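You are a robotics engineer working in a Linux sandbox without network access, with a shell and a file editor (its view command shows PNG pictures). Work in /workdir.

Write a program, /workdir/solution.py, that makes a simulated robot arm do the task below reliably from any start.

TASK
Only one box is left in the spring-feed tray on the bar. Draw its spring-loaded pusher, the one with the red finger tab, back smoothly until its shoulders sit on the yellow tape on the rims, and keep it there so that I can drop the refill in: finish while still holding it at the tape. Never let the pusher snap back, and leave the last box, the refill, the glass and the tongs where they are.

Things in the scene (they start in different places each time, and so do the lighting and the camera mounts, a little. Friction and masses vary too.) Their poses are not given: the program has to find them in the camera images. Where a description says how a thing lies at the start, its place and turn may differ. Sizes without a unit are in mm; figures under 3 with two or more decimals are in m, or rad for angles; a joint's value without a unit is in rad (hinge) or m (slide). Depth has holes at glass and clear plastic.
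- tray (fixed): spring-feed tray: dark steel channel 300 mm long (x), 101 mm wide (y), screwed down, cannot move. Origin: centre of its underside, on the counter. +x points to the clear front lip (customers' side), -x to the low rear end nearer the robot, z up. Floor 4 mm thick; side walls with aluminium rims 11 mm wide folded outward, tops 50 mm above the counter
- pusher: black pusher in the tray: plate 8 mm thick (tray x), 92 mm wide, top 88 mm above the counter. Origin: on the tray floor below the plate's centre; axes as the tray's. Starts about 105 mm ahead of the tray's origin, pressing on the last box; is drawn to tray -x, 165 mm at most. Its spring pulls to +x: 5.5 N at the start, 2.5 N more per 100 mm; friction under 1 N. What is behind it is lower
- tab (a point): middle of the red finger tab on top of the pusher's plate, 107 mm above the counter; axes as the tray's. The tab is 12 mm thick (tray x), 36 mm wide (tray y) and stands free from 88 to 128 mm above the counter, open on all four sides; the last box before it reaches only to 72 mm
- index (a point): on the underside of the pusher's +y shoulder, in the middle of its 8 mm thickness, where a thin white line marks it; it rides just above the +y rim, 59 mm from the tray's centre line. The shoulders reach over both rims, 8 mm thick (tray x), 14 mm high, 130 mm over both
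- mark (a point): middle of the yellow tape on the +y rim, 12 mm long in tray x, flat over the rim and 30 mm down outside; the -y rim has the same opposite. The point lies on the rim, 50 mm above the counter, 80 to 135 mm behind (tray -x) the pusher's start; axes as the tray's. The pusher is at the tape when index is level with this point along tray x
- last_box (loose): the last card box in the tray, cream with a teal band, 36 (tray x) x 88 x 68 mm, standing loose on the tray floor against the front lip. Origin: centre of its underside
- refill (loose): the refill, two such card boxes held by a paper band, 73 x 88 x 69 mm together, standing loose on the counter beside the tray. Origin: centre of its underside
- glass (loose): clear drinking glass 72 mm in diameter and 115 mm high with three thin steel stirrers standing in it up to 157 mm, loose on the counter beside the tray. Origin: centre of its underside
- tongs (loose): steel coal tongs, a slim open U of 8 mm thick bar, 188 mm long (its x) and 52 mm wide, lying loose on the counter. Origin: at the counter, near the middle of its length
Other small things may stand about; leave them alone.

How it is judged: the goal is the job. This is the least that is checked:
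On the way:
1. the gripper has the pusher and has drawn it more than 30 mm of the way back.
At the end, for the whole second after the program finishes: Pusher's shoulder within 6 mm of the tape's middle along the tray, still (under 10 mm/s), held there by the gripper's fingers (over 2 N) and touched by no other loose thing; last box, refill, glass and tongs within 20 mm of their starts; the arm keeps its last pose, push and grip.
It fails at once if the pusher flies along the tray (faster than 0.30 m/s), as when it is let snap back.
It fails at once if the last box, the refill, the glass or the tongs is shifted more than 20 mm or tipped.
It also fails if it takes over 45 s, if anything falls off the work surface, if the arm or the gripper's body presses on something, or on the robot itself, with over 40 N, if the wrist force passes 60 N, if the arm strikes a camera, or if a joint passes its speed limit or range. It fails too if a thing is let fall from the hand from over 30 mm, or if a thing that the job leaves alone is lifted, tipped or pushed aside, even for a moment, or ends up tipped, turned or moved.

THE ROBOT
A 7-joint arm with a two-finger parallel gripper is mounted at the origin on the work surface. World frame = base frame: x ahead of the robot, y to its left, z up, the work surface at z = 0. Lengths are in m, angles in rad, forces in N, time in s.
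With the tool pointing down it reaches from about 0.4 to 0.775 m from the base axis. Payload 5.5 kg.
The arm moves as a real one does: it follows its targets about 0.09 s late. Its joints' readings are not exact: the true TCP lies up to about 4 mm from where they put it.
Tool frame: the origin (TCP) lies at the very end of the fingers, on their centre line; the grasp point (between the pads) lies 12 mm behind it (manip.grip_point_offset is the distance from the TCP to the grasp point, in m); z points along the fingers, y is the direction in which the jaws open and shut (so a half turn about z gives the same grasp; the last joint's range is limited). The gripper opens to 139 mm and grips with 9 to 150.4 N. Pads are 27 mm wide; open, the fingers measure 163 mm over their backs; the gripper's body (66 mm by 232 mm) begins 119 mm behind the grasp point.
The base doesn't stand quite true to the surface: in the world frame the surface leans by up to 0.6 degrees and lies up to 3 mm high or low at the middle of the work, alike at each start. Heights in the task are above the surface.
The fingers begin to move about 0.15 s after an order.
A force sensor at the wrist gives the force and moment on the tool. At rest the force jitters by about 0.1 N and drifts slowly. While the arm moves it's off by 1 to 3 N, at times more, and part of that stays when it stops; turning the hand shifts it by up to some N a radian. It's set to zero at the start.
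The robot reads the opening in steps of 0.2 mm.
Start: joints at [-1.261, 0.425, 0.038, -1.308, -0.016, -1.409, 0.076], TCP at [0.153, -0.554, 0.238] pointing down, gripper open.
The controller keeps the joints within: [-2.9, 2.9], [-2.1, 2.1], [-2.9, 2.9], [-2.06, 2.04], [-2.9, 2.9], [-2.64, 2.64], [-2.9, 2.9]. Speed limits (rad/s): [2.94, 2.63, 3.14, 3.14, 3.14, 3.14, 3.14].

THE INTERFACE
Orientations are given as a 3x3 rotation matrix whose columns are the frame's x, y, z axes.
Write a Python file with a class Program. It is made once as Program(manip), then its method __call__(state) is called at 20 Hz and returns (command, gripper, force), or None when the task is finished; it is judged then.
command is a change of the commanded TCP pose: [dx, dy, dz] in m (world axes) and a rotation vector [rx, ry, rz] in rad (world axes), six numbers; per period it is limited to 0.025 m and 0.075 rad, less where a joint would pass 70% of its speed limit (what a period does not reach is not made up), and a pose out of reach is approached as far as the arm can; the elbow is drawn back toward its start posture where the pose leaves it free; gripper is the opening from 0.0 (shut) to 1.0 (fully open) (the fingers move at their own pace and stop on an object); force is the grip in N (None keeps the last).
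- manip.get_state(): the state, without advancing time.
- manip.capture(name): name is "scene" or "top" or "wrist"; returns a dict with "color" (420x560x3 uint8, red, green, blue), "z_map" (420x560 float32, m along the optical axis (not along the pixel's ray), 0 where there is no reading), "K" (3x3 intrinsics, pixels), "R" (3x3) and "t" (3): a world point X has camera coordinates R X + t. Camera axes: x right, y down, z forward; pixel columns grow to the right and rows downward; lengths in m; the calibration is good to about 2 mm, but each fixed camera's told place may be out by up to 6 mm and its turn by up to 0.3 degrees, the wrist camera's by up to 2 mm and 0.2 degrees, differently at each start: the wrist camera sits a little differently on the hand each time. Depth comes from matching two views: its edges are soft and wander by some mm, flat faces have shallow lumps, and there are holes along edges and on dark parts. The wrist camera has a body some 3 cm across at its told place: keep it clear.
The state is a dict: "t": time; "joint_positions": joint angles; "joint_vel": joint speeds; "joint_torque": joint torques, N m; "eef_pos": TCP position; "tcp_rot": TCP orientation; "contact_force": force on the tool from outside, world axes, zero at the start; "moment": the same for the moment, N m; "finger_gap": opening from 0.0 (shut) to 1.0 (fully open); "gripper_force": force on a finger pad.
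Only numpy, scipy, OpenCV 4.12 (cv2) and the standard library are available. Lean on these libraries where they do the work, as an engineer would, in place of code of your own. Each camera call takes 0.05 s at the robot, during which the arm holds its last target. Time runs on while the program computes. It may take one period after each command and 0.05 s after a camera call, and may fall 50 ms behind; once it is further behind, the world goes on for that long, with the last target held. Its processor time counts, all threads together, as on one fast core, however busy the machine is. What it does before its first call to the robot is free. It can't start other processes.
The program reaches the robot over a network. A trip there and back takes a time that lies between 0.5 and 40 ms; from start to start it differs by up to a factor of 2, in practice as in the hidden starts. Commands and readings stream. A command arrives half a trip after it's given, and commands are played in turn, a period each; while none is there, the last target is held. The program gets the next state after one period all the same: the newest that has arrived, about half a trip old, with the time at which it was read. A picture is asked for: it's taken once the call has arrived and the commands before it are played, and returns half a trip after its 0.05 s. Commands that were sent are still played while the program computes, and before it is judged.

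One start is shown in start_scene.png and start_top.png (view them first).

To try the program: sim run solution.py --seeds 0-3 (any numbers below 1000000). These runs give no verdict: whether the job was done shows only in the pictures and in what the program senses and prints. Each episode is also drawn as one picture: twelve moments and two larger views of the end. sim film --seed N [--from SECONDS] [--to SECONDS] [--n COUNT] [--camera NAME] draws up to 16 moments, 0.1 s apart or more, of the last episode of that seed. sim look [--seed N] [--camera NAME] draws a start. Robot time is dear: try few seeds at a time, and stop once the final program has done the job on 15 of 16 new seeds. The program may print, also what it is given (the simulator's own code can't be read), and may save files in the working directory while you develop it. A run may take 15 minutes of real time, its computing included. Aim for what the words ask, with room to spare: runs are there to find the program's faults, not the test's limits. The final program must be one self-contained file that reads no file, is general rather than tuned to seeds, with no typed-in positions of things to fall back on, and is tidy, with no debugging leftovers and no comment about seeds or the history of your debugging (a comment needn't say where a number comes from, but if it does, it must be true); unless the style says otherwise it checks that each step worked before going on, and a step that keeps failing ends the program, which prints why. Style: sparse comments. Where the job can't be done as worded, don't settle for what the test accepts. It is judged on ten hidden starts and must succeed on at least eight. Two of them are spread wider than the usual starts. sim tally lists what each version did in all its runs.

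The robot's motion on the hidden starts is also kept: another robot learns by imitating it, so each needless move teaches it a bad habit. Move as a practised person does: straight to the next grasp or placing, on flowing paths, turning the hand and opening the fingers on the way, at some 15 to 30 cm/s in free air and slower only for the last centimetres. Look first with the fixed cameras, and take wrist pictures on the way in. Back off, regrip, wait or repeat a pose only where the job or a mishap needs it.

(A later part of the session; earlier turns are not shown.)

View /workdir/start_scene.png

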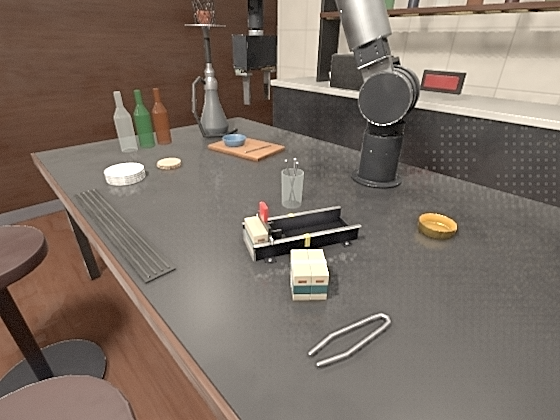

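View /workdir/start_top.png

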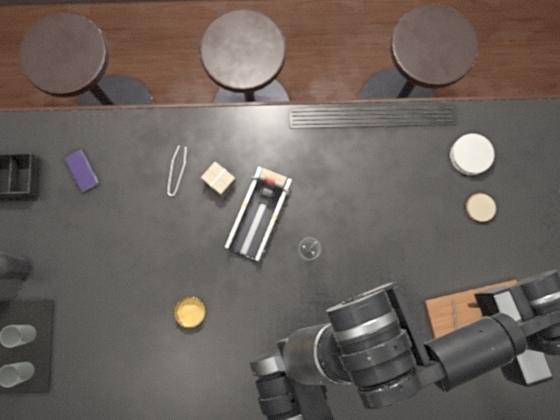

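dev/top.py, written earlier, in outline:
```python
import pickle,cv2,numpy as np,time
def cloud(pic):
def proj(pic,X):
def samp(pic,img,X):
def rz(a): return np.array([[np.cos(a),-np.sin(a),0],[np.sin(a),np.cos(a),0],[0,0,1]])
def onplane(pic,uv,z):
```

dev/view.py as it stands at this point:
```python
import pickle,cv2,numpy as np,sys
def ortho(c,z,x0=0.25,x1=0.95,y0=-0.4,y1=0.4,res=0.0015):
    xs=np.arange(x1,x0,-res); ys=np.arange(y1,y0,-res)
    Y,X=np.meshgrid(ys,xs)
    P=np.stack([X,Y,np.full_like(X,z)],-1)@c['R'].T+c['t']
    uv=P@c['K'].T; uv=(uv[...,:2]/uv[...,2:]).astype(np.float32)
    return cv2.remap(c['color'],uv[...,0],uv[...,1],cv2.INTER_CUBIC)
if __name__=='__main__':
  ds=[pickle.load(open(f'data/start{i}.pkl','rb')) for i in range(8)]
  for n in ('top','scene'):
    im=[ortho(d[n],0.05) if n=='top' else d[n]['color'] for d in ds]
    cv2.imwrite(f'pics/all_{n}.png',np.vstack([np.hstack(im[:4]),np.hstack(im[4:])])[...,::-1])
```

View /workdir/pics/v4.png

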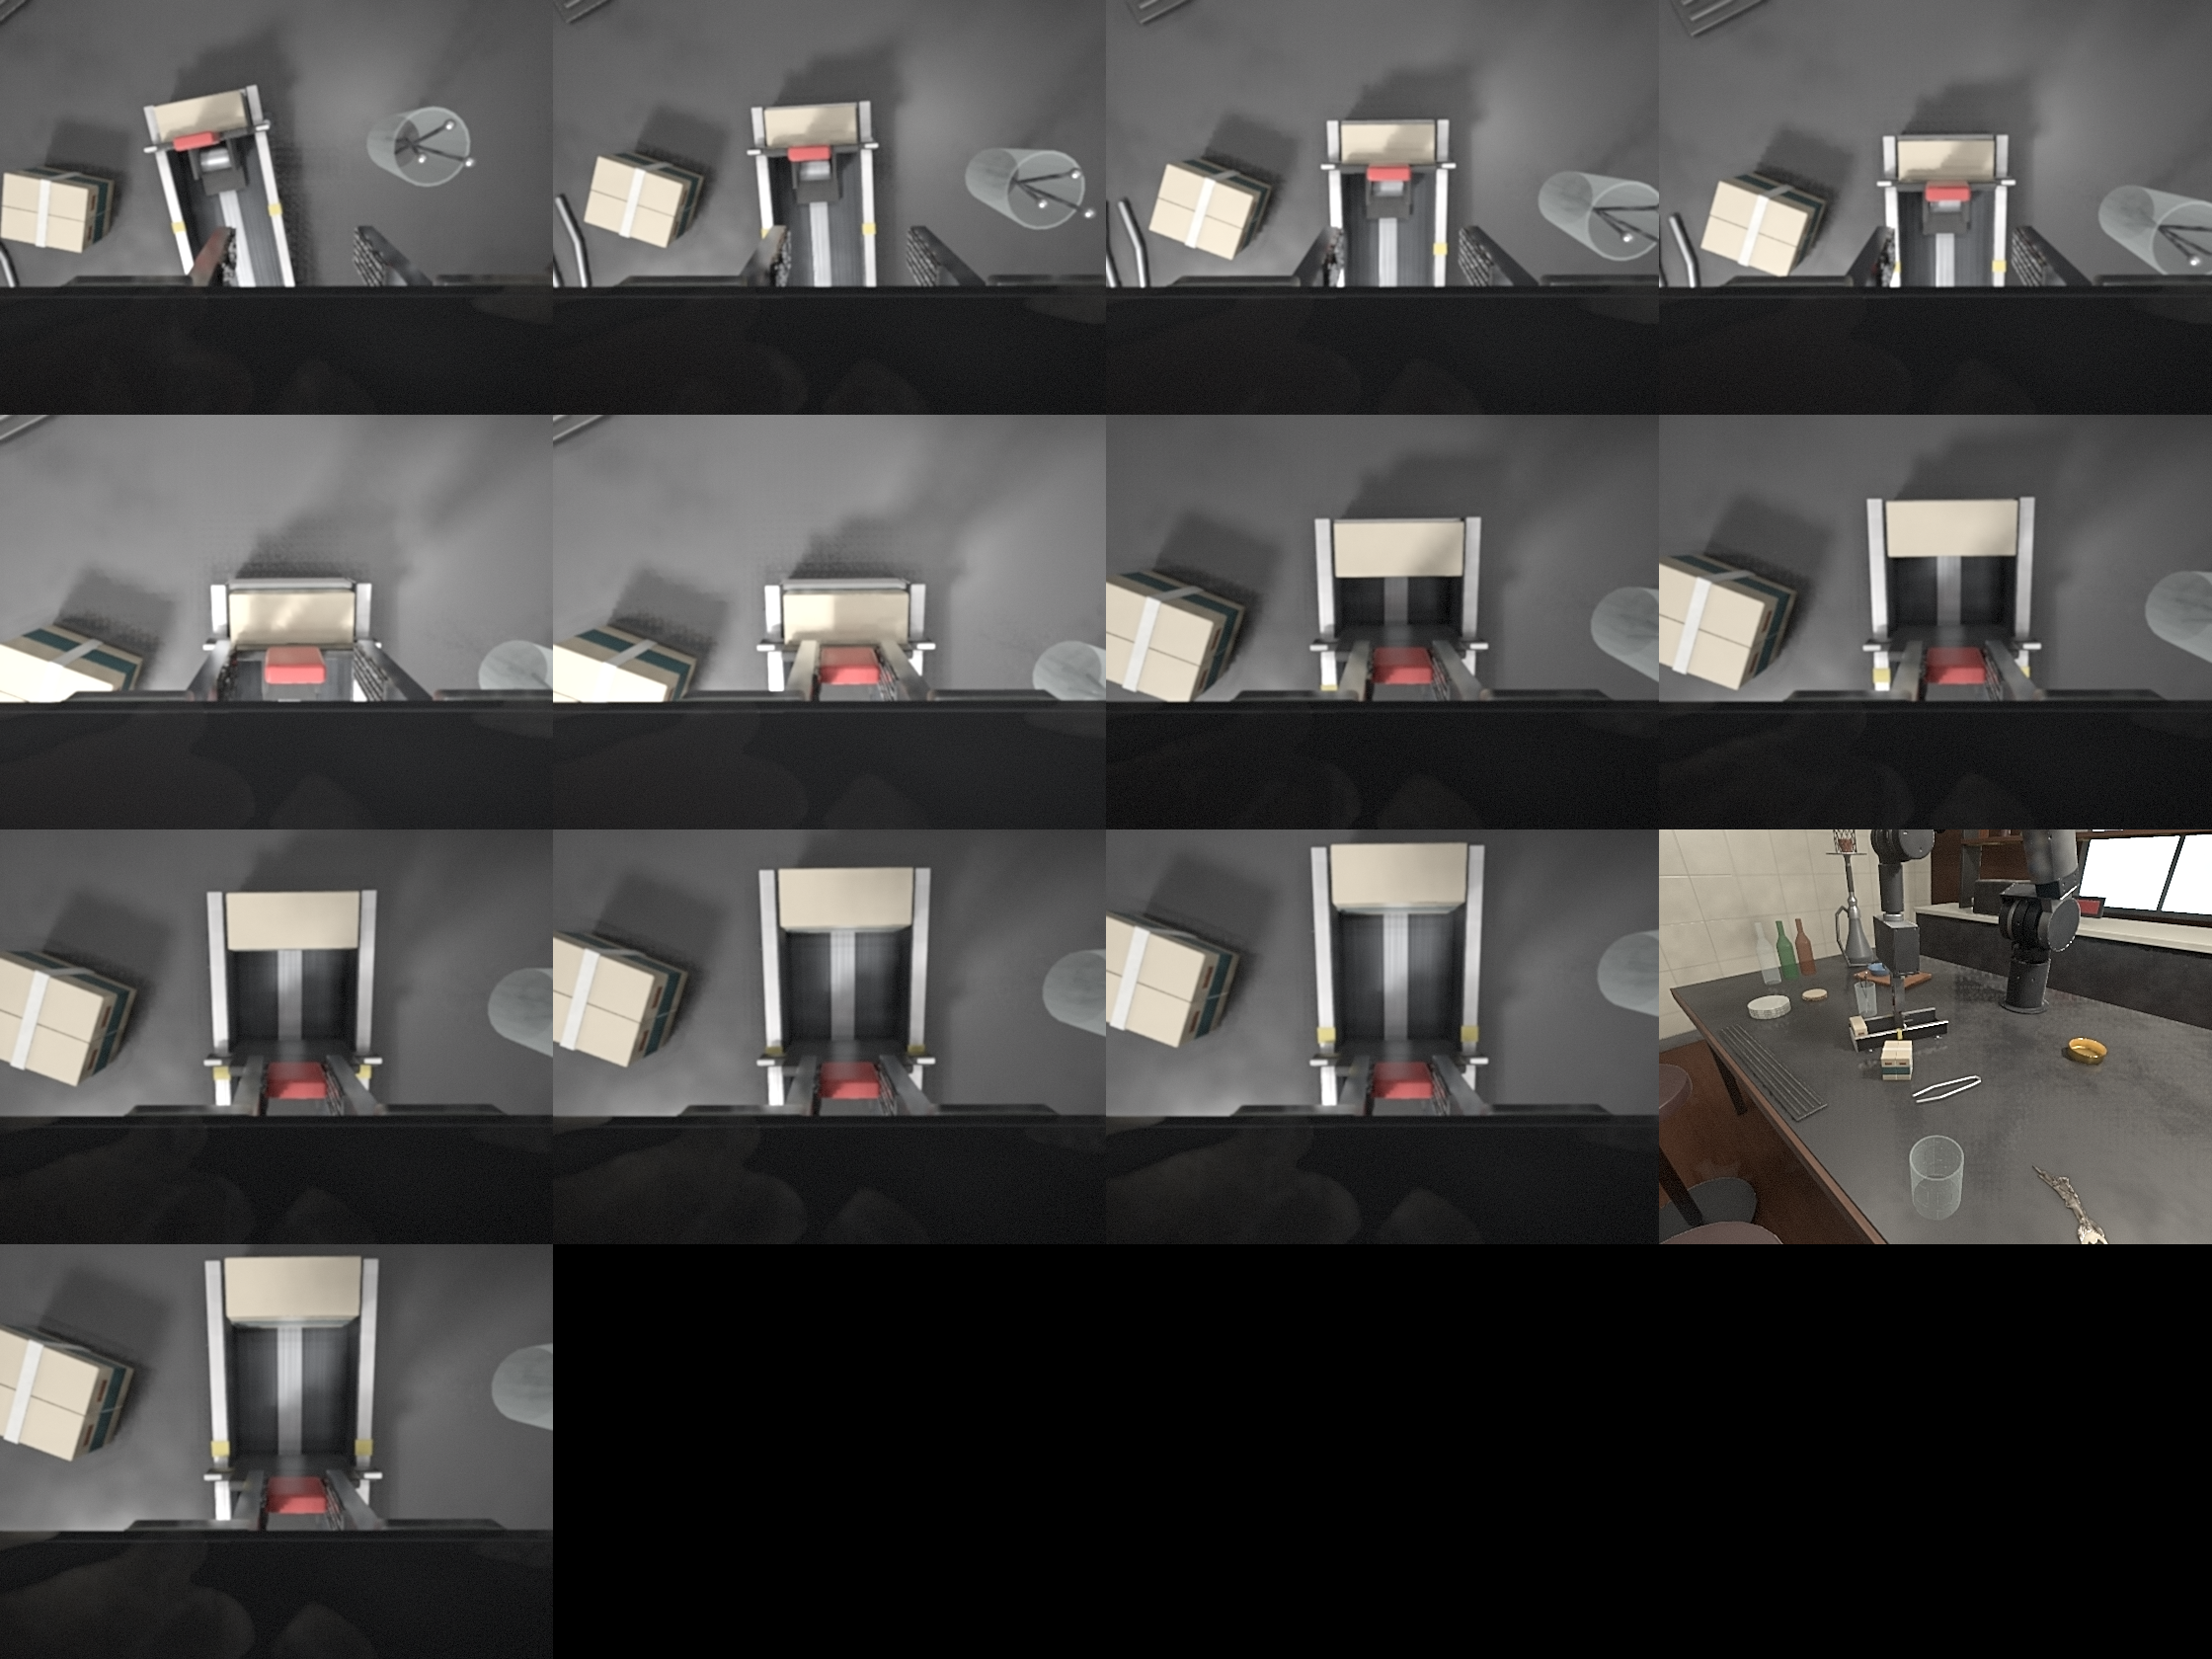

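```bash
cd /workdir; cat > dev/v5.py <<'E'
import pickle,cv2,numpy as np,sys
sys.path.insert(0,'dev')
from top import *
log,pics=pickle.load(open('data/ex.pkl','rb'))
ims=[]
for i in (5,8,9,10,11): ims.append(cv2.resize(pics[i][1]['color'][190:295,195:400],None,fx=5,fy=5,interpolation=cv2.INTER_CUBIC))
ims.append(cv2.resize(pics[2][1]['color'][135:240,160:365],None,fx=5,fy=5,interpolation=cv2.INTER_CUBIC))
cv2.imwrite('pics/v5.png',np.vstack([np.hstack(ims[i:i+2]) for i in (0,2,4)])[...,::-1])
T=rz(np.radians(-24)); o=np.array([0.6188,-0.2021,0])
xs=np.arange(0.07,-0.16,-0.0005); ys=np.arange(0.08,-0.08,-0.0005)
L=np.stack(np.broadcast_arrays(xs[:,None],ys[None],0.05),-1)@T.T+o
a=[];b=[]
for i in (1,2,3,4,5,8,10):
    p=pics[i][1]; a.append(samp(p,p['color'],L)[...,::-1]); h=np.nan_to_num(cloud(p)[...,2]).astype(np.float32)
    b.append(cv2.applyColorMap(np.clip((samp(p,h,L)-0.03)/0.11*255,0,255).astype(np.uint8),cv2.COLORMAP_JET))
    st=pics[i][2]; print((st['tcp_rot'].T@(-p['R'].T@p['t']-st['eef_pos'])).round(4), st['eef_pos'].round(3))
cv2.imwrite('pics/v6.png',np.vstack([np.hstack(a),np.hstack(b)]))
E
python3 dev/v5.py
```

View /workdir/pics/v5.png

View /workdir/pics/v6.png

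```text
[ 0.0741  0.0022 -0.2433] [ 0.527 -0.227  0.227]
[ 0.0735 -0.0051 -0.2442] [ 0.562 -0.2    0.213]
[ 0.0741 -0.0103 -0.2436] [ 0.584 -0.191  0.201]
[ 0.0764 -0.0119 -0.2411] [ 0.597 -0.194  0.19 ]
[ 0.0763 -0.0119 -0.2407] [ 0.619 -0.203  0.101]
[ 0.0765 -0.0119 -0.241 ] [ 0.561 -0.177  0.1  ]
[ 0.0764 -0.0119 -0.241 ] [ 0.534 -0.165  0.1  ]
```

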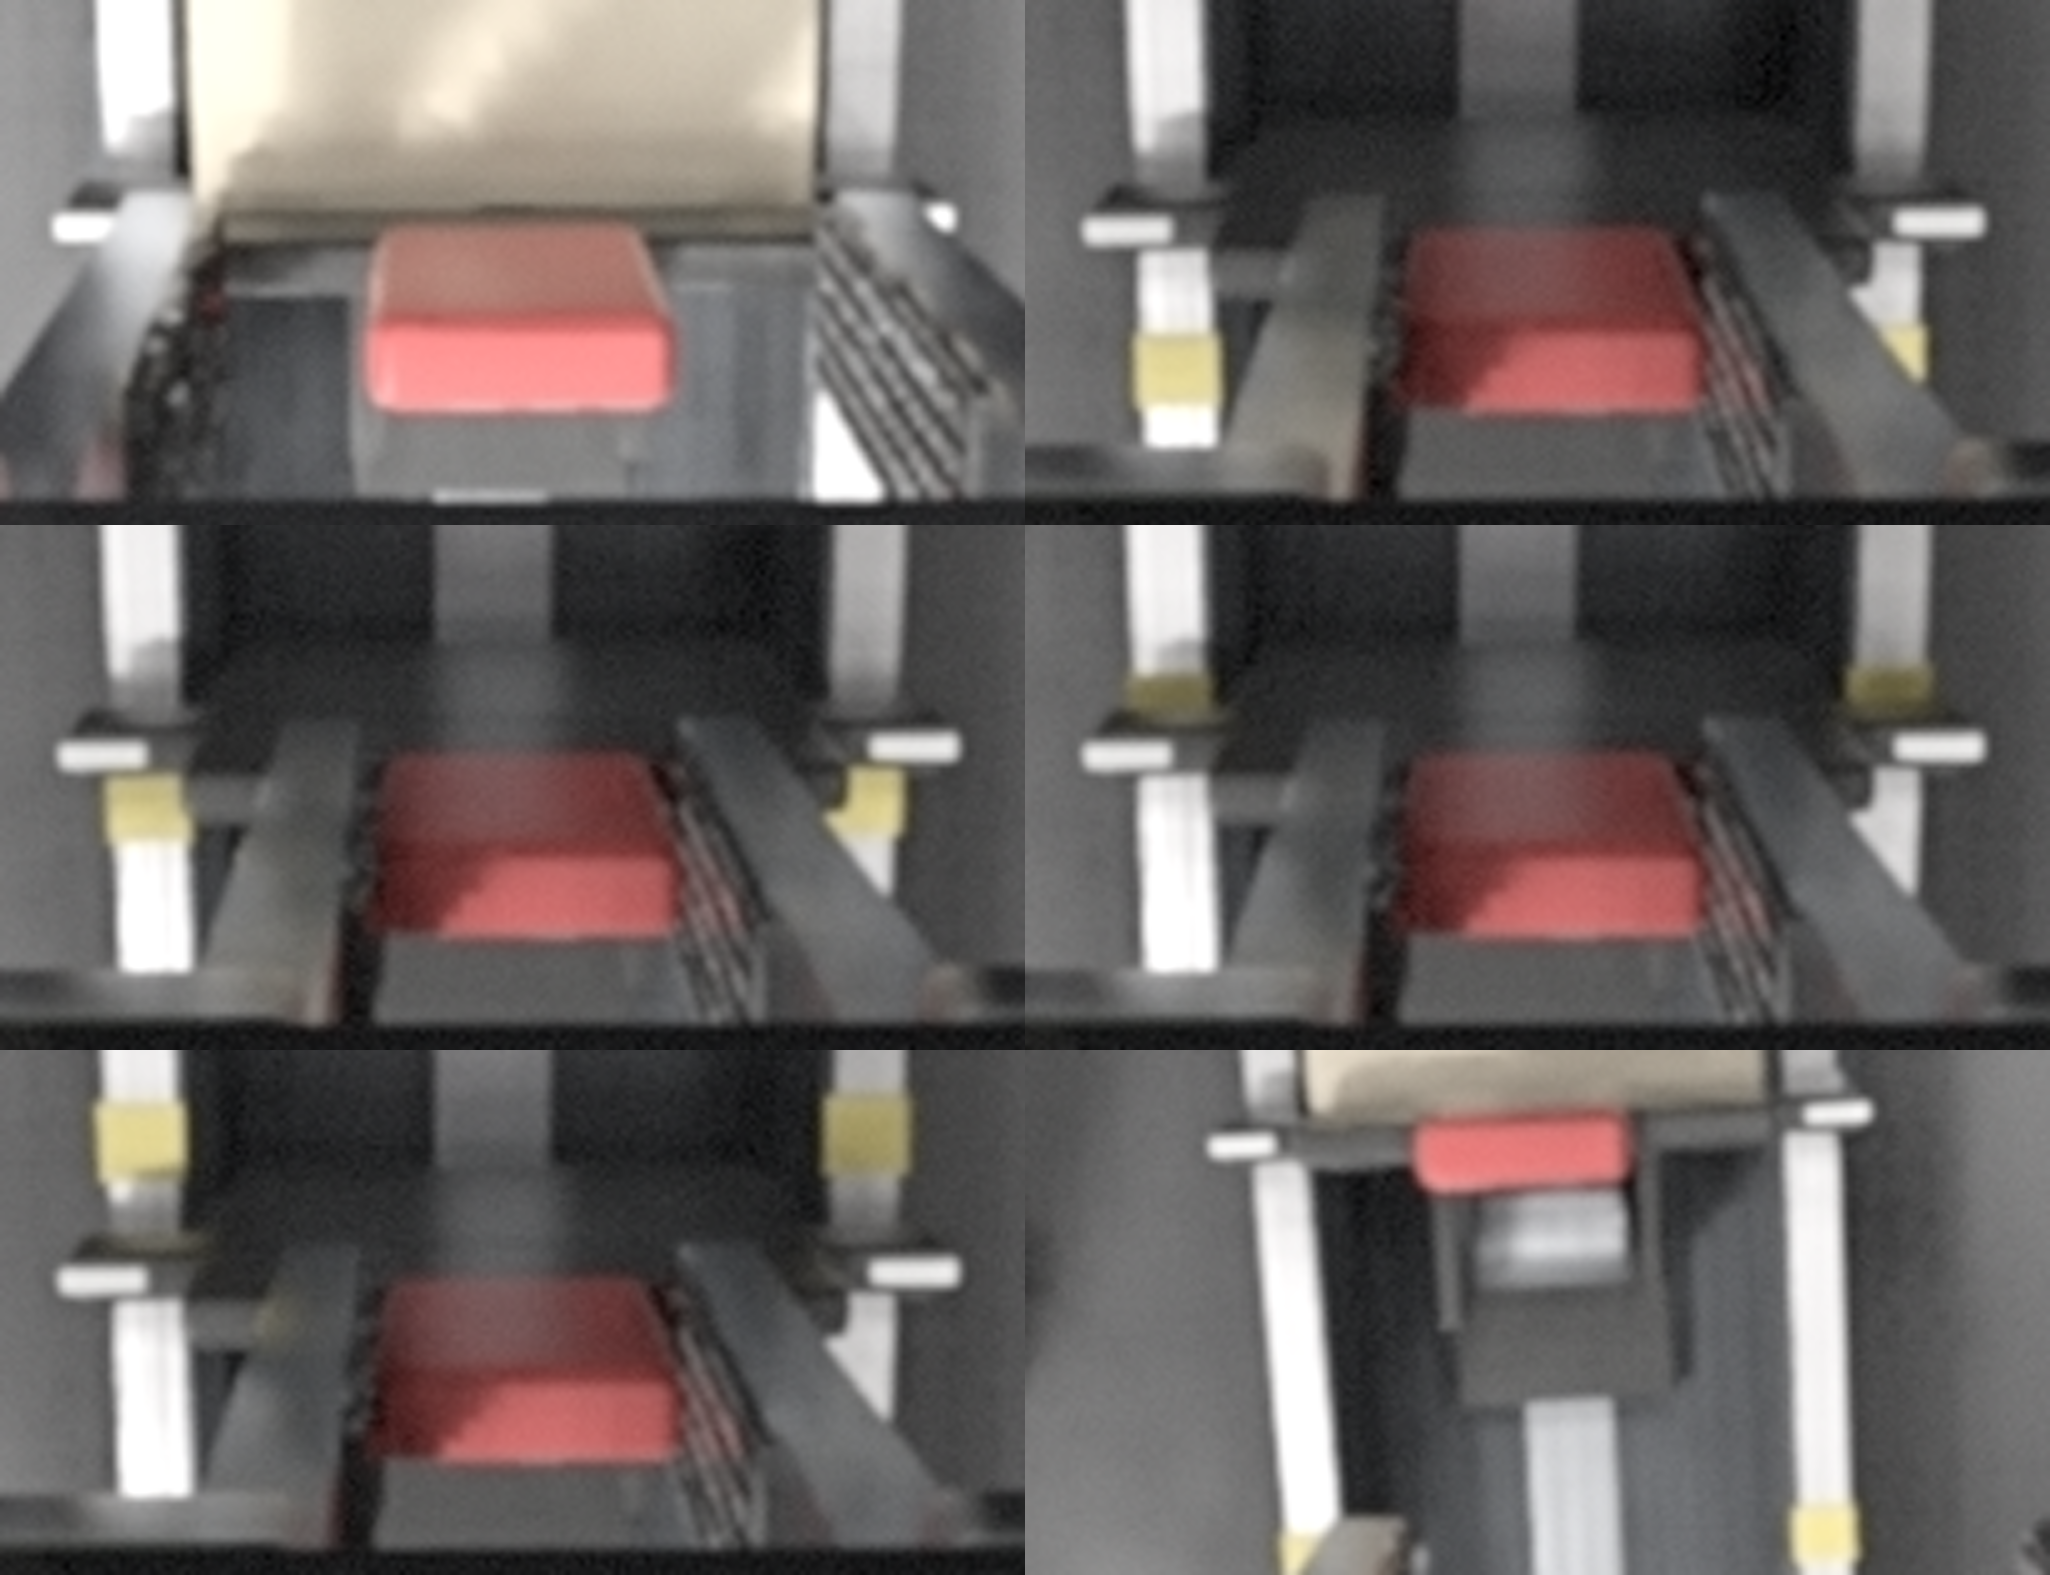

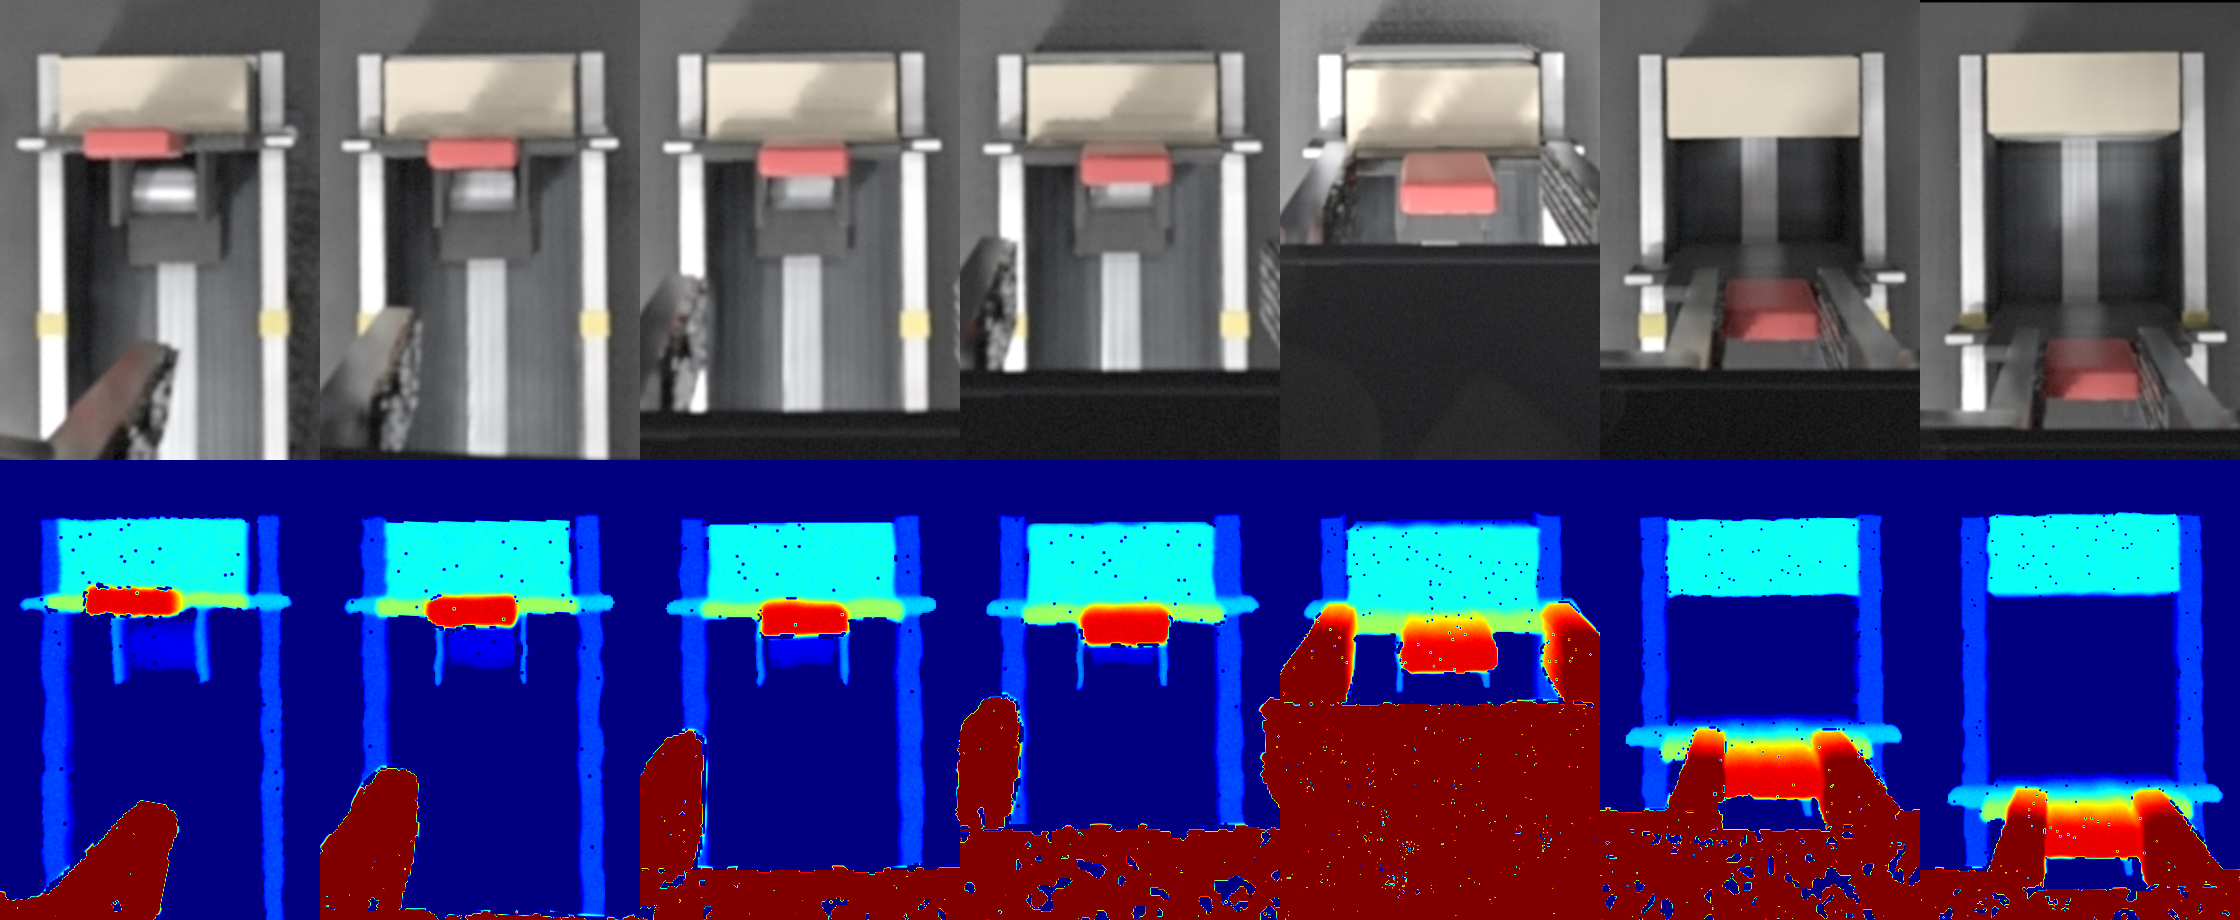

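```bash
cd /workdir; cat > solution.py <<'E'
"""Draw the tray's pusher back to the yellow tape and hold it there.

The tab is gripped by its narrow sides, which leaves the gap for the refill open from above.
"""
from dataclasses import dataclass, replace

import cv2
import numpy as np
from scipy.interpolate import BPoly
from scipy.ndimage import maximum_filter1d, uniform_filter1d
from scipy.spatial.transform import Rotation

DT = 0.05
UP = np.array([0.0, 0.0, 1.0])
FULL_GAP = 0.139

RIM_HEIGHT = 0.050
RIM_Y = 0.0555
TAB_WIDTH = 0.036
TAPE_LENGTH = 0.012

# Heights above the rims.
SHOULDER_TOP = 0.015
FINGERTIPS = 0.048
LOOK_HEIGHT = 0.175

READY_GAP = 0.070
LIGHT_GRIP = 15.0
FIRM_GRIP = 60.0
BUMP_FORCE = 15.0
JAM_FORCE = 40.0
YIELD = np.array([0.0, 4e-4, 1e-4])  # m/s per N, along the tray's axes

CRUISE_SPEED = 0.28
LOOK_SPEED = 0.15
PICTURE_PAUSE = 0.07
TOLERANCE = 0.002
TRIES = 3


class Failure(Exception):
    pass


@dataclass(frozen=True)
class Tray:
    """The tray's axes, set level with the rims at the middle of the pusher at rest."""
    origin: np.ndarray
    yaw: float

    @property
    def axes(self):
        return Rotation.from_rotvec(self.yaw * UP).as_matrix()

    @property
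    def hand(self):
        return Rotation.from_matrix(self.axes * [1, -1, -1])

    def point(self, x, y, z):
        return np.stack(np.broadcast_arrays(x, y, z), -1) @ self.axes.T + self.origin

    def grid(self, xs, ys, z=0.0):
        return self.point(xs[:, None], ys[None, :], z)

    def moved(self, x=0.0, y=0.0, z=0.0):
        return replace(self, origin=self.point(x, y, z))


class View:
    def __init__(self, picture):
        self.K, self.R, self.t = picture["K"], picture["R"], picture["t"]
        self.depth = picture["z_map"]
        self.color = picture["color"].astype(np.float32)
        self.grey = cv2.cvtColor(self.color, cv2.COLOR_RGB2GRAY)

    def pixels(self, points):
        p = (points @ self.R.T + self.t) @ self.K.T
        return (p[..., :2] / p[..., 2:]).astype(np.float32)

    def sample(self, image, points):
        return cv2.remap(image, self.pixels(points), None, cv2.INTER_LINEAR)

    def unproject(self, uv, depth):
        rays = np.concatenate([uv, np.ones_like(uv[..., :1])], -1) @ np.linalg.inv(self.K).T
        return (rays * depth[..., None] - self.t) @ self.R

    def rise(self, points):
        """How far the surface seen toward each point lies above it; NaN without a reading."""
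        uv = self.pixels(points)
        depth = cv2.remap(self.depth, uv, None, cv2.INTER_NEAREST)
        return np.where(depth > 0, self.unproject(uv, depth)[..., 2] - points[..., 2], np.nan)


def smooth_step(u):
    u = np.clip(u, 0.0, 1.0)
    return u**3 * (10 - 15 * u + 6 * u * u)


def unit(v):
    return v / np.linalg.norm(v)


def red_tabs(view):
    """Middles of the red patches that stand at the tab's height within reach, largest first."""
    r, g, b = cv2.split(view.color)
    v, u = np.nonzero((r - np.maximum(g, b) > 0.22 * (r + 10)) & (view.depth > 0))
    points = view.unproject(np.c_[u, v].astype(float), view.depth[v, u])
    reach = np.hypot(points[:, 0], points[:, 1])
    keep = (abs(points[:, 2] - 0.115) < 0.03) & (reach > 0.35) & (reach < 0.9)
    u, v, points = u[keep], v[keep], points[keep]
    mask = np.zeros(view.depth.shape, np.uint8)
    mask[v, u] = 1
    count, labels = cv2.connectedComponents(cv2.dilate(mask, np.ones((3, 3), np.uint8)))
    patches = sorted((points[labels[v, u] == i] for i in range(1, count)), key=len, reverse=True)
    return [np.median(p, axis=0) for p in patches if len(p) >= 4 and np.ptp(p, axis=0).max() < 0.08]


def fit_rims(view, tray, turns, step, length):
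    """Turn and shift the frame onto the two bright rims; also return their contrast."""
    xs = np.linspace(-length, -0.015, 30)
    half = round(0.085 / step)
    ys = np.arange(-half, half + 1) * step
    frames = [replace(tray, yaw=tray.yaw + turn) for turn in turns]
    grids = np.concatenate([frame.grid(xs, ys) for frame in frames])
    across = view.sample(view.grey, grids).reshape(len(frames), len(xs), -1).mean(1)
    across = uniform_filter1d(across, 2 * round(0.004 / step) + 1)
    flank, rim = round(0.011 / step), round(RIM_Y / step)
    ridge = across[:, flank:-flank] - (across[:, :-2 * flank] + across[:, 2 * flank:]) / 2
    ridge = np.maximum(ridge, 0)
    score = np.sqrt(ridge[:, :-2 * rim] * ridge[:, 2 * rim:])
    i, j = np.unravel_index(score.argmax(), score.shape)
    return frames[i].moved(y=ys[j + flank + rim]), score[i, j]


def find_tray(view):
    """Rough frame from a fixed camera: a red tab with two rims running back from it."""
    best, best_contrast = None, 15.0
    for x, y, _ in red_tabs(view)[:4]:
        guess = Tray(np.array([x, y, RIM_HEIGHT]), np.arctan2(y, x))
        tray, contrast = fit_rims(view, guess, np.radians(np.arange(-70, 71, 1.0)), 0.003, 0.24)
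        if contrast > best_contrast:
            best, best_contrast = tray, contrast
    return best


def find_index(view, tray, near, span):
    """Tray x of the white lines on top of the shoulders."""
    step, flank = 0.00025, 13
    xs = near + np.arange(-span - flank * step, span + flank * step, step)
    ys = np.linspace(0.056, 0.063, 8)
    along = view.sample(view.grey, tray.grid(xs, np.r_[-ys, ys], SHOULDER_TOP)).mean(1)
    along = uniform_filter1d(along, 5)
    ridge = along[flank:-flank] - (along[:-2 * flank] + along[2 * flank:]) / 2
    peaked = along[flank:-flank] > np.maximum(along[:-2 * flank], along[2 * flank:])
    i = np.argmax(ridge * peaked)
    if not peaked[i] or ridge[i] < 15:
        raise Failure("the shoulders' white lines are not to be seen")
    return xs[i + flank]


def find_tape(view, tray):
    """Tray x of the tape's middle, from the rims on which the fingers do not hide it."""
    step = 0.0005
    xs = np.arange(-0.165, -0.05, step)
    size = round(TAPE_LENGTH / step) + 1
    found = []
    for side in (-1, 1):
        strip = tray.grid(xs, side * RIM_Y + np.linspace(-0.003, 0.003, 7))
        hidden = maximum_filter1d((view.rise(strip) > 0.03).any(1), size + 8)
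        if hidden.all():
            continue
        r, g, b = view.sample(view.color, strip).mean(1).T
        yellow = (np.minimum(r, g) - b) / (g + 10)
        yellow -= np.median(yellow[~hidden])
        match = uniform_filter1d(yellow, size) * ~hidden
        i = match.argmax()
        patch = (abs(xs - xs[i]) < TAPE_LENGTH) & (yellow > match[i] / 2)
        if match[i] > 0.08 and abs(patch.sum() * step - TAPE_LENGTH) < 0.004:
            found.append(xs[patch].mean())
    if not found or np.ptp(found) > 0.003:
        raise Failure("the yellow tape is not to be seen clearly")
    return np.mean(found)


def survey(view, rough):
    """Exact frame and the tape's x from a wrist picture."""
    tabs = [p for p in red_tabs(view) if np.linalg.norm((p - rough.origin)[:2]) < 0.04]
    if not tabs:
        raise Failure("the red tab is not to be seen from the wrist")
    tray = replace(rough, origin=np.r_[tabs[0][:2], RIM_HEIGHT])
    tray, _ = fit_rims(view, tray, np.radians(np.arange(-5, 5.1, 0.5)), 0.0015, 0.13)
    rise = view.rise(tray.grid(np.linspace(-0.13, 0.03, 80), np.array([-RIM_Y, RIM_Y])))
    rise = rise[abs(rise) < 0.015]
    if rise.size < 25:
        raise Failure("the rims are not to be seen from the wrist")
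    tray = tray.moved(z=np.median(rise))
    tray, _ = fit_rims(view, tray, np.radians(np.arange(-0.8, 0.81, 0.1)), 0.0005, 0.13)
    tray = tray.moved(x=find_index(view, tray, 0.0, 0.006))
    return tray, find_tape(view, tray)


def timed_curve(controls, first_speed, last_speed, top_speed, accel):
    """One point a period along a Bezier curve, and the share of its length done at each."""
    curve = BPoly(np.array(controls)[:, None, :], [0, 1])
    u = np.linspace(0, 1, 400)
    s = np.r_[0, np.cumsum(np.linalg.norm(np.diff(curve(u), axis=0), axis=1))]
    speed = np.sqrt(np.minimum(first_speed**2 + 2 * accel * s, last_speed**2 + 2 * accel * (s[-1] - s)))
    speed = np.minimum(speed, top_speed)
    t = np.r_[0, np.cumsum(2 * np.diff(s) / (speed[1:] + speed[:-1]))]
    ticks = np.linspace(0, t[-1], int(np.ceil(t[-1] / DT)) + 1)[1:]
    return curve(np.interp(ticks, t, u)), np.interp(ticks, t, s) / s[-1]


class Program:
    def __init__(self, manip):
        self.manip = manip
        self.state = manip.get_state()
        self.pos = np.array(self.state["eef_pos"])
        self.rot = Rotation.from_matrix(self.state["tcp_rot"])
        self.gap = READY_GAP
        self.grip = LIGHT_GRIP
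        self.free_force = np.zeros(3)
        self.steps = self.job()

    def __call__(self, state):
        self.state = state
        try:
            return next(self.steps, None)
        except Failure as why:
            print(f"Stopped: {why}.")
            return None

    def command(self, pos, rot=None):
        rot = self.rot if rot is None else rot
        change = np.r_[pos - self.pos, (rot * self.rot.inv()).as_rotvec()]
        self.pos, self.rot = pos, rot
        return change, self.gap / FULL_GAP, self.grip

    def view(self, camera):
        return View(self.manip.capture(camera))

    def load(self):
        return self.state["contact_force"] - self.free_force

    def holding(self, force):
        gap = self.state["finger_gap"] * FULL_GAP
        return abs(gap - TAB_WIDTH) < 0.003 and self.state["gripper_force"] > force

    def job(self):
        tray = self.locate()
        velocity = yield from self.travel(tray)
        for attempt in range(1, TRIES + 1):
            try:
                tray, tape = survey(self.view("wrist"), tray)
                yield from self.descend(tray, velocity)
                yield from self.take_tab()
                break
            except Failure as why:
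                if attempt == TRIES:
                    raise
                print(f"Trying again: {why}.")
                yield from self.back_off(tray, side=(-1) ** (attempt + 1))
                velocity = np.zeros(3)
        yield from self.draw(tray, tape)

    def locate(self):
        for camera in ("top", "scene", "top"):
            tray = find_tray(self.view(camera))
            if tray is not None:
                return tray
        raise Failure("the fixed cameras show no tray with a red tab")

    def travel(self, tray):
        """Fly in above the glass to where the wrist camera sees both pusher and tape."""
        side = np.sign((self.pos - tray.origin) @ tray.axes[:, 1])
        look = tray.point(-0.055, side * 0.035, LOOK_HEIGHT)
        heading = unit(unit((look - self.pos) * [1, 1, 0]) + 0.3 * tray.axes[:, 0] - 0.3 * UP)
        third = np.linalg.norm(look - self.pos) / 3
        outward = unit(self.pos * [1, 1, 0])
        leave = self.pos + third * unit(unit(look - self.pos) + 0.2 * outward)
        points, done = timed_curve([self.pos, leave, look - 0.6 * third * heading, look],
                                   0.0, LOOK_SPEED, CRUISE_SPEED, 0.5)
        # The target is held during the picture: leading it just before keeps the hand moving.
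        velocity = LOOK_SPEED * heading
        points[-1] += velocity * PICTURE_PAUSE / 2
        start = self.rot
        turn = (tray.hand * start.inv()).as_rotvec()
        for point, share in zip(points, done):
            yield self.command(point, Rotation.from_rotvec(turn * np.sin(share * np.pi / 2)) * start)
        return velocity

    def descend(self, tray, velocity):
        grasp = tray.point(-0.002, 0.0, FINGERTIPS)
        begin = self.pos + velocity * PICTURE_PAUSE / 2
        points, done = timed_curve([begin, begin + 0.22 * velocity, grasp + 0.08 * UP, grasp],
                                   np.linalg.norm(velocity), 0.0, 0.18, 0.3)
        start = self.rot
        turn = (tray.hand * start.inv()).as_rotvec()
        for i, (point, share) in enumerate(zip(points, done)):
            if np.linalg.norm(self.state["contact_force"]) > BUMP_FORCE:
                raise Failure("the fingers met something on the way down")
            if i >= len(points) - 2:
                self.gap = 0.0
            yield self.command(point, Rotation.from_rotvec(turn * smooth_step(1.5 * share)) * start)

    def take_tab(self):
        for _ in range(30):
            if self.holding(0.8 * FIRM_GRIP):
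                return
            if self.holding(0.5 * LIGHT_GRIP):
                self.grip = FIRM_GRIP
            elif self.state["finger_gap"] * FULL_GAP > TAB_WIDTH + 0.015:
                self.free_force = self.state["contact_force"]
            yield self.command(self.pos)
        raise Failure("the fingers did not close on the tab")

    def back_off(self, tray, side):
        """Let go of the pusher, still at rest, and rise to look from over one rim."""
        if self.gap < READY_GAP:
            self.gap, self.grip = READY_GAP, LIGHT_GRIP
            for _ in range(7):
                yield self.command(self.pos)
        look = tray.point(-0.07, side * 0.045, LOOK_HEIGHT)
        above = np.r_[self.pos[:2], look[2]]
        points, _ = timed_curve([self.pos, above, above, look], 0.0, 0.0, 0.2, 0.5)
        for point in points:
            yield self.command(point)

    def draw(self, tray, tape):
        miss = -tape
        for _ in range(TRIES + 1):
            yield from self.slide(tray, -miss)
            miss = find_index(self.view("wrist"), tray, tape, 0.025) - tape
            if abs(miss) < TOLERANCE:
                print(f"Holding the pusher {-tape * 1000:.1f} mm back, "
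                      f"{miss * 1000:+.1f} mm from the tape's middle.")
                return
        raise Failure(f"the pusher stays {miss * 1000:+.1f} mm off the tape; still holding it")

    def slide(self, tray, distance):
        """Move the held pusher along the tray, giving way to its guides sideways and in height."""
        periods = round(6.5 * np.sqrt(abs(distance)) / DT) + 2
        progress = smooth_step(np.arange(periods + 5) / periods)
        for advance in distance * np.diff(progress):
            if not self.holding(0.5 * FIRM_GRIP):
                raise Failure("the grip on the tab was lost")
            load = self.load() @ tray.axes
            if np.linalg.norm(load) > JAM_FORCE:
                raise Failure("the pusher jams; still holding it")
            yield self.command(self.pos + tray.axes @ (YIELD * load * DT + [advance, 0, 0]))
E
cat > dev/off.py <<'E'
import sys,pickle,time,numpy as np
sys.path.insert(0,'.')
import solution as S
np.set_printoptions(suppress=True,precision=4)
for i in range(8):
    d=pickle.load(open(f'data/start{i}.pkl','rb'))
    for n in ('top','scene'):
        t=time.process_time(); v=S.View(d[n]); tr=S.find_tray(v); t=time.process_time()-t
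        c=[round(float(S.fit_rims(v,S.Tray(np.array([x,y,.05]),np.arctan2(y,x)),np.radians(np.arange(-70,71,1.)),.003,.24)[1])) for x,y,_ in S.red_tabs(v)]
        print(i,n,tr and (tr.origin,round(np.degrees(tr.yaw),1)),c,round(t,3))
log,pics=pickle.load(open('data/ex.pkl','rb'))
r=S.find_tray(S.View(pics[0][1]))
for i in (4,3,2,1):
    t=time.process_time(); tr,tape=S.survey(S.View(pics[i][1]),r); print(tr.origin,np.degrees(tr.yaw),tape,time.process_time()-t)
for i,n in ((6,0),(7,-.05),(8,-.065),(9,-.08),(10,-.095),(11,-.11),(13,-.11)):
    print(S.find_index(S.View(pics[i][1]),tr,n,.025),(pics[i][2]['eef_pos']-tr.origin)@tr.axes)
v=S.View(pics[2][1]); print(np.nanmedian(v.rise(tr.grid(np.linspace(-.001,.001,3),np.r_[np.linspace(-.06,-.054,5),np.linspace(.054,.06,5)],.015))))
E
python3 dev/off.py
```

```text
0 top (array([ 0.6176, -0.2042,  0.05  ]), np.float64(-23.3)) [139] 0.045
0 scene (array([ 0.6196, -0.2039,  0.05  ]), np.float64(-23.2)) [81] 0.025
1 top (array([ 0.6593, -0.0262,  0.05  ]), np.float64(3.7)) [117] 0.024
1 scene (array([ 0.6658, -0.0134,  0.05  ]), np.float64(5.6)) [80] 0.024
2 top (array([ 0.5201, -0.1928,  0.05  ]), np.float64(-20.3)) [130] 0.024
2 scene (array([ 0.523 , -0.1813,  0.05  ]), np.float64(-17.4)) [51] 0.023
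3 top (array([ 0.6302, -0.0972,  0.05  ]), np.float64(-20.5)) [127] 0.023
3 scene (array([ 0.6407, -0.104 ,  0.05  ]), np.float64(-19.7)) [80] 0.025
4 top (array([0.6402, 0.1841, 0.05  ]), np.float64(22.0)) [118] 0.023
4 scene (array([0.6478, 0.1795, 0.05  ]), np.float64(22.2)) [73] 0.021
5 top (array([0.5947, 0.038 , 0.05  ]), np.float64(-10.3)) [130] 0.02
5 scene (array([0.6032, 0.0386, 0.05  ]), np.float64(-9.1)) [100] 0.024
6 top (array([ 0.557 , -0.0765,  0.05  ]), np.float64(-5.8)) [99] 0.023
6 scene (array([ 0.565, -0.075,  0.05 ]), np.float64(-5.0)) [82] 0.021
7 top (array([ 0.5929, -0.015 ,  0.05  ]), np.float64(-13.5)) [135] 0.027
7 scene (array([ 0.5879, -0.0061,  0.05  ]), np.float64(-11.6)) [91] 0.026
[ 0.6173 -0.2026  0.0509] -23.197413353543478 -0.09099999999999994 0.023374607999999908
[ 0.6176 -0.2021  0.0509] -22.897413353543474 -0.09149999999999994 0.022156398000000133
[ 0.6169 -0.2032  0.0508] -24.397413353543477 -0.08974999999999994 0.02119154600000006
[ 0.6175 -0.2022  0.0509] -23.297413353543476 -0.09024999999999994 0.021647866999999987
2.42861286636753e-17 [0.0015 0.0008 0.0493]
-0.049249999999999974 [-0.0478  0.0009  0.0494]
-0.06324999999999997 [-0.062   0.0009  0.0494]
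-0.07824999999999997 [-0.0769  0.001   0.0494]
-0.09324999999999997 [-0.0918  0.001   0.0494]
-0.10799999999999997 [-0.1067  0.001   0.0494]
-0.10899999999999997 [-0.1075  0.001   0.0494]
0.000608890915881885
```

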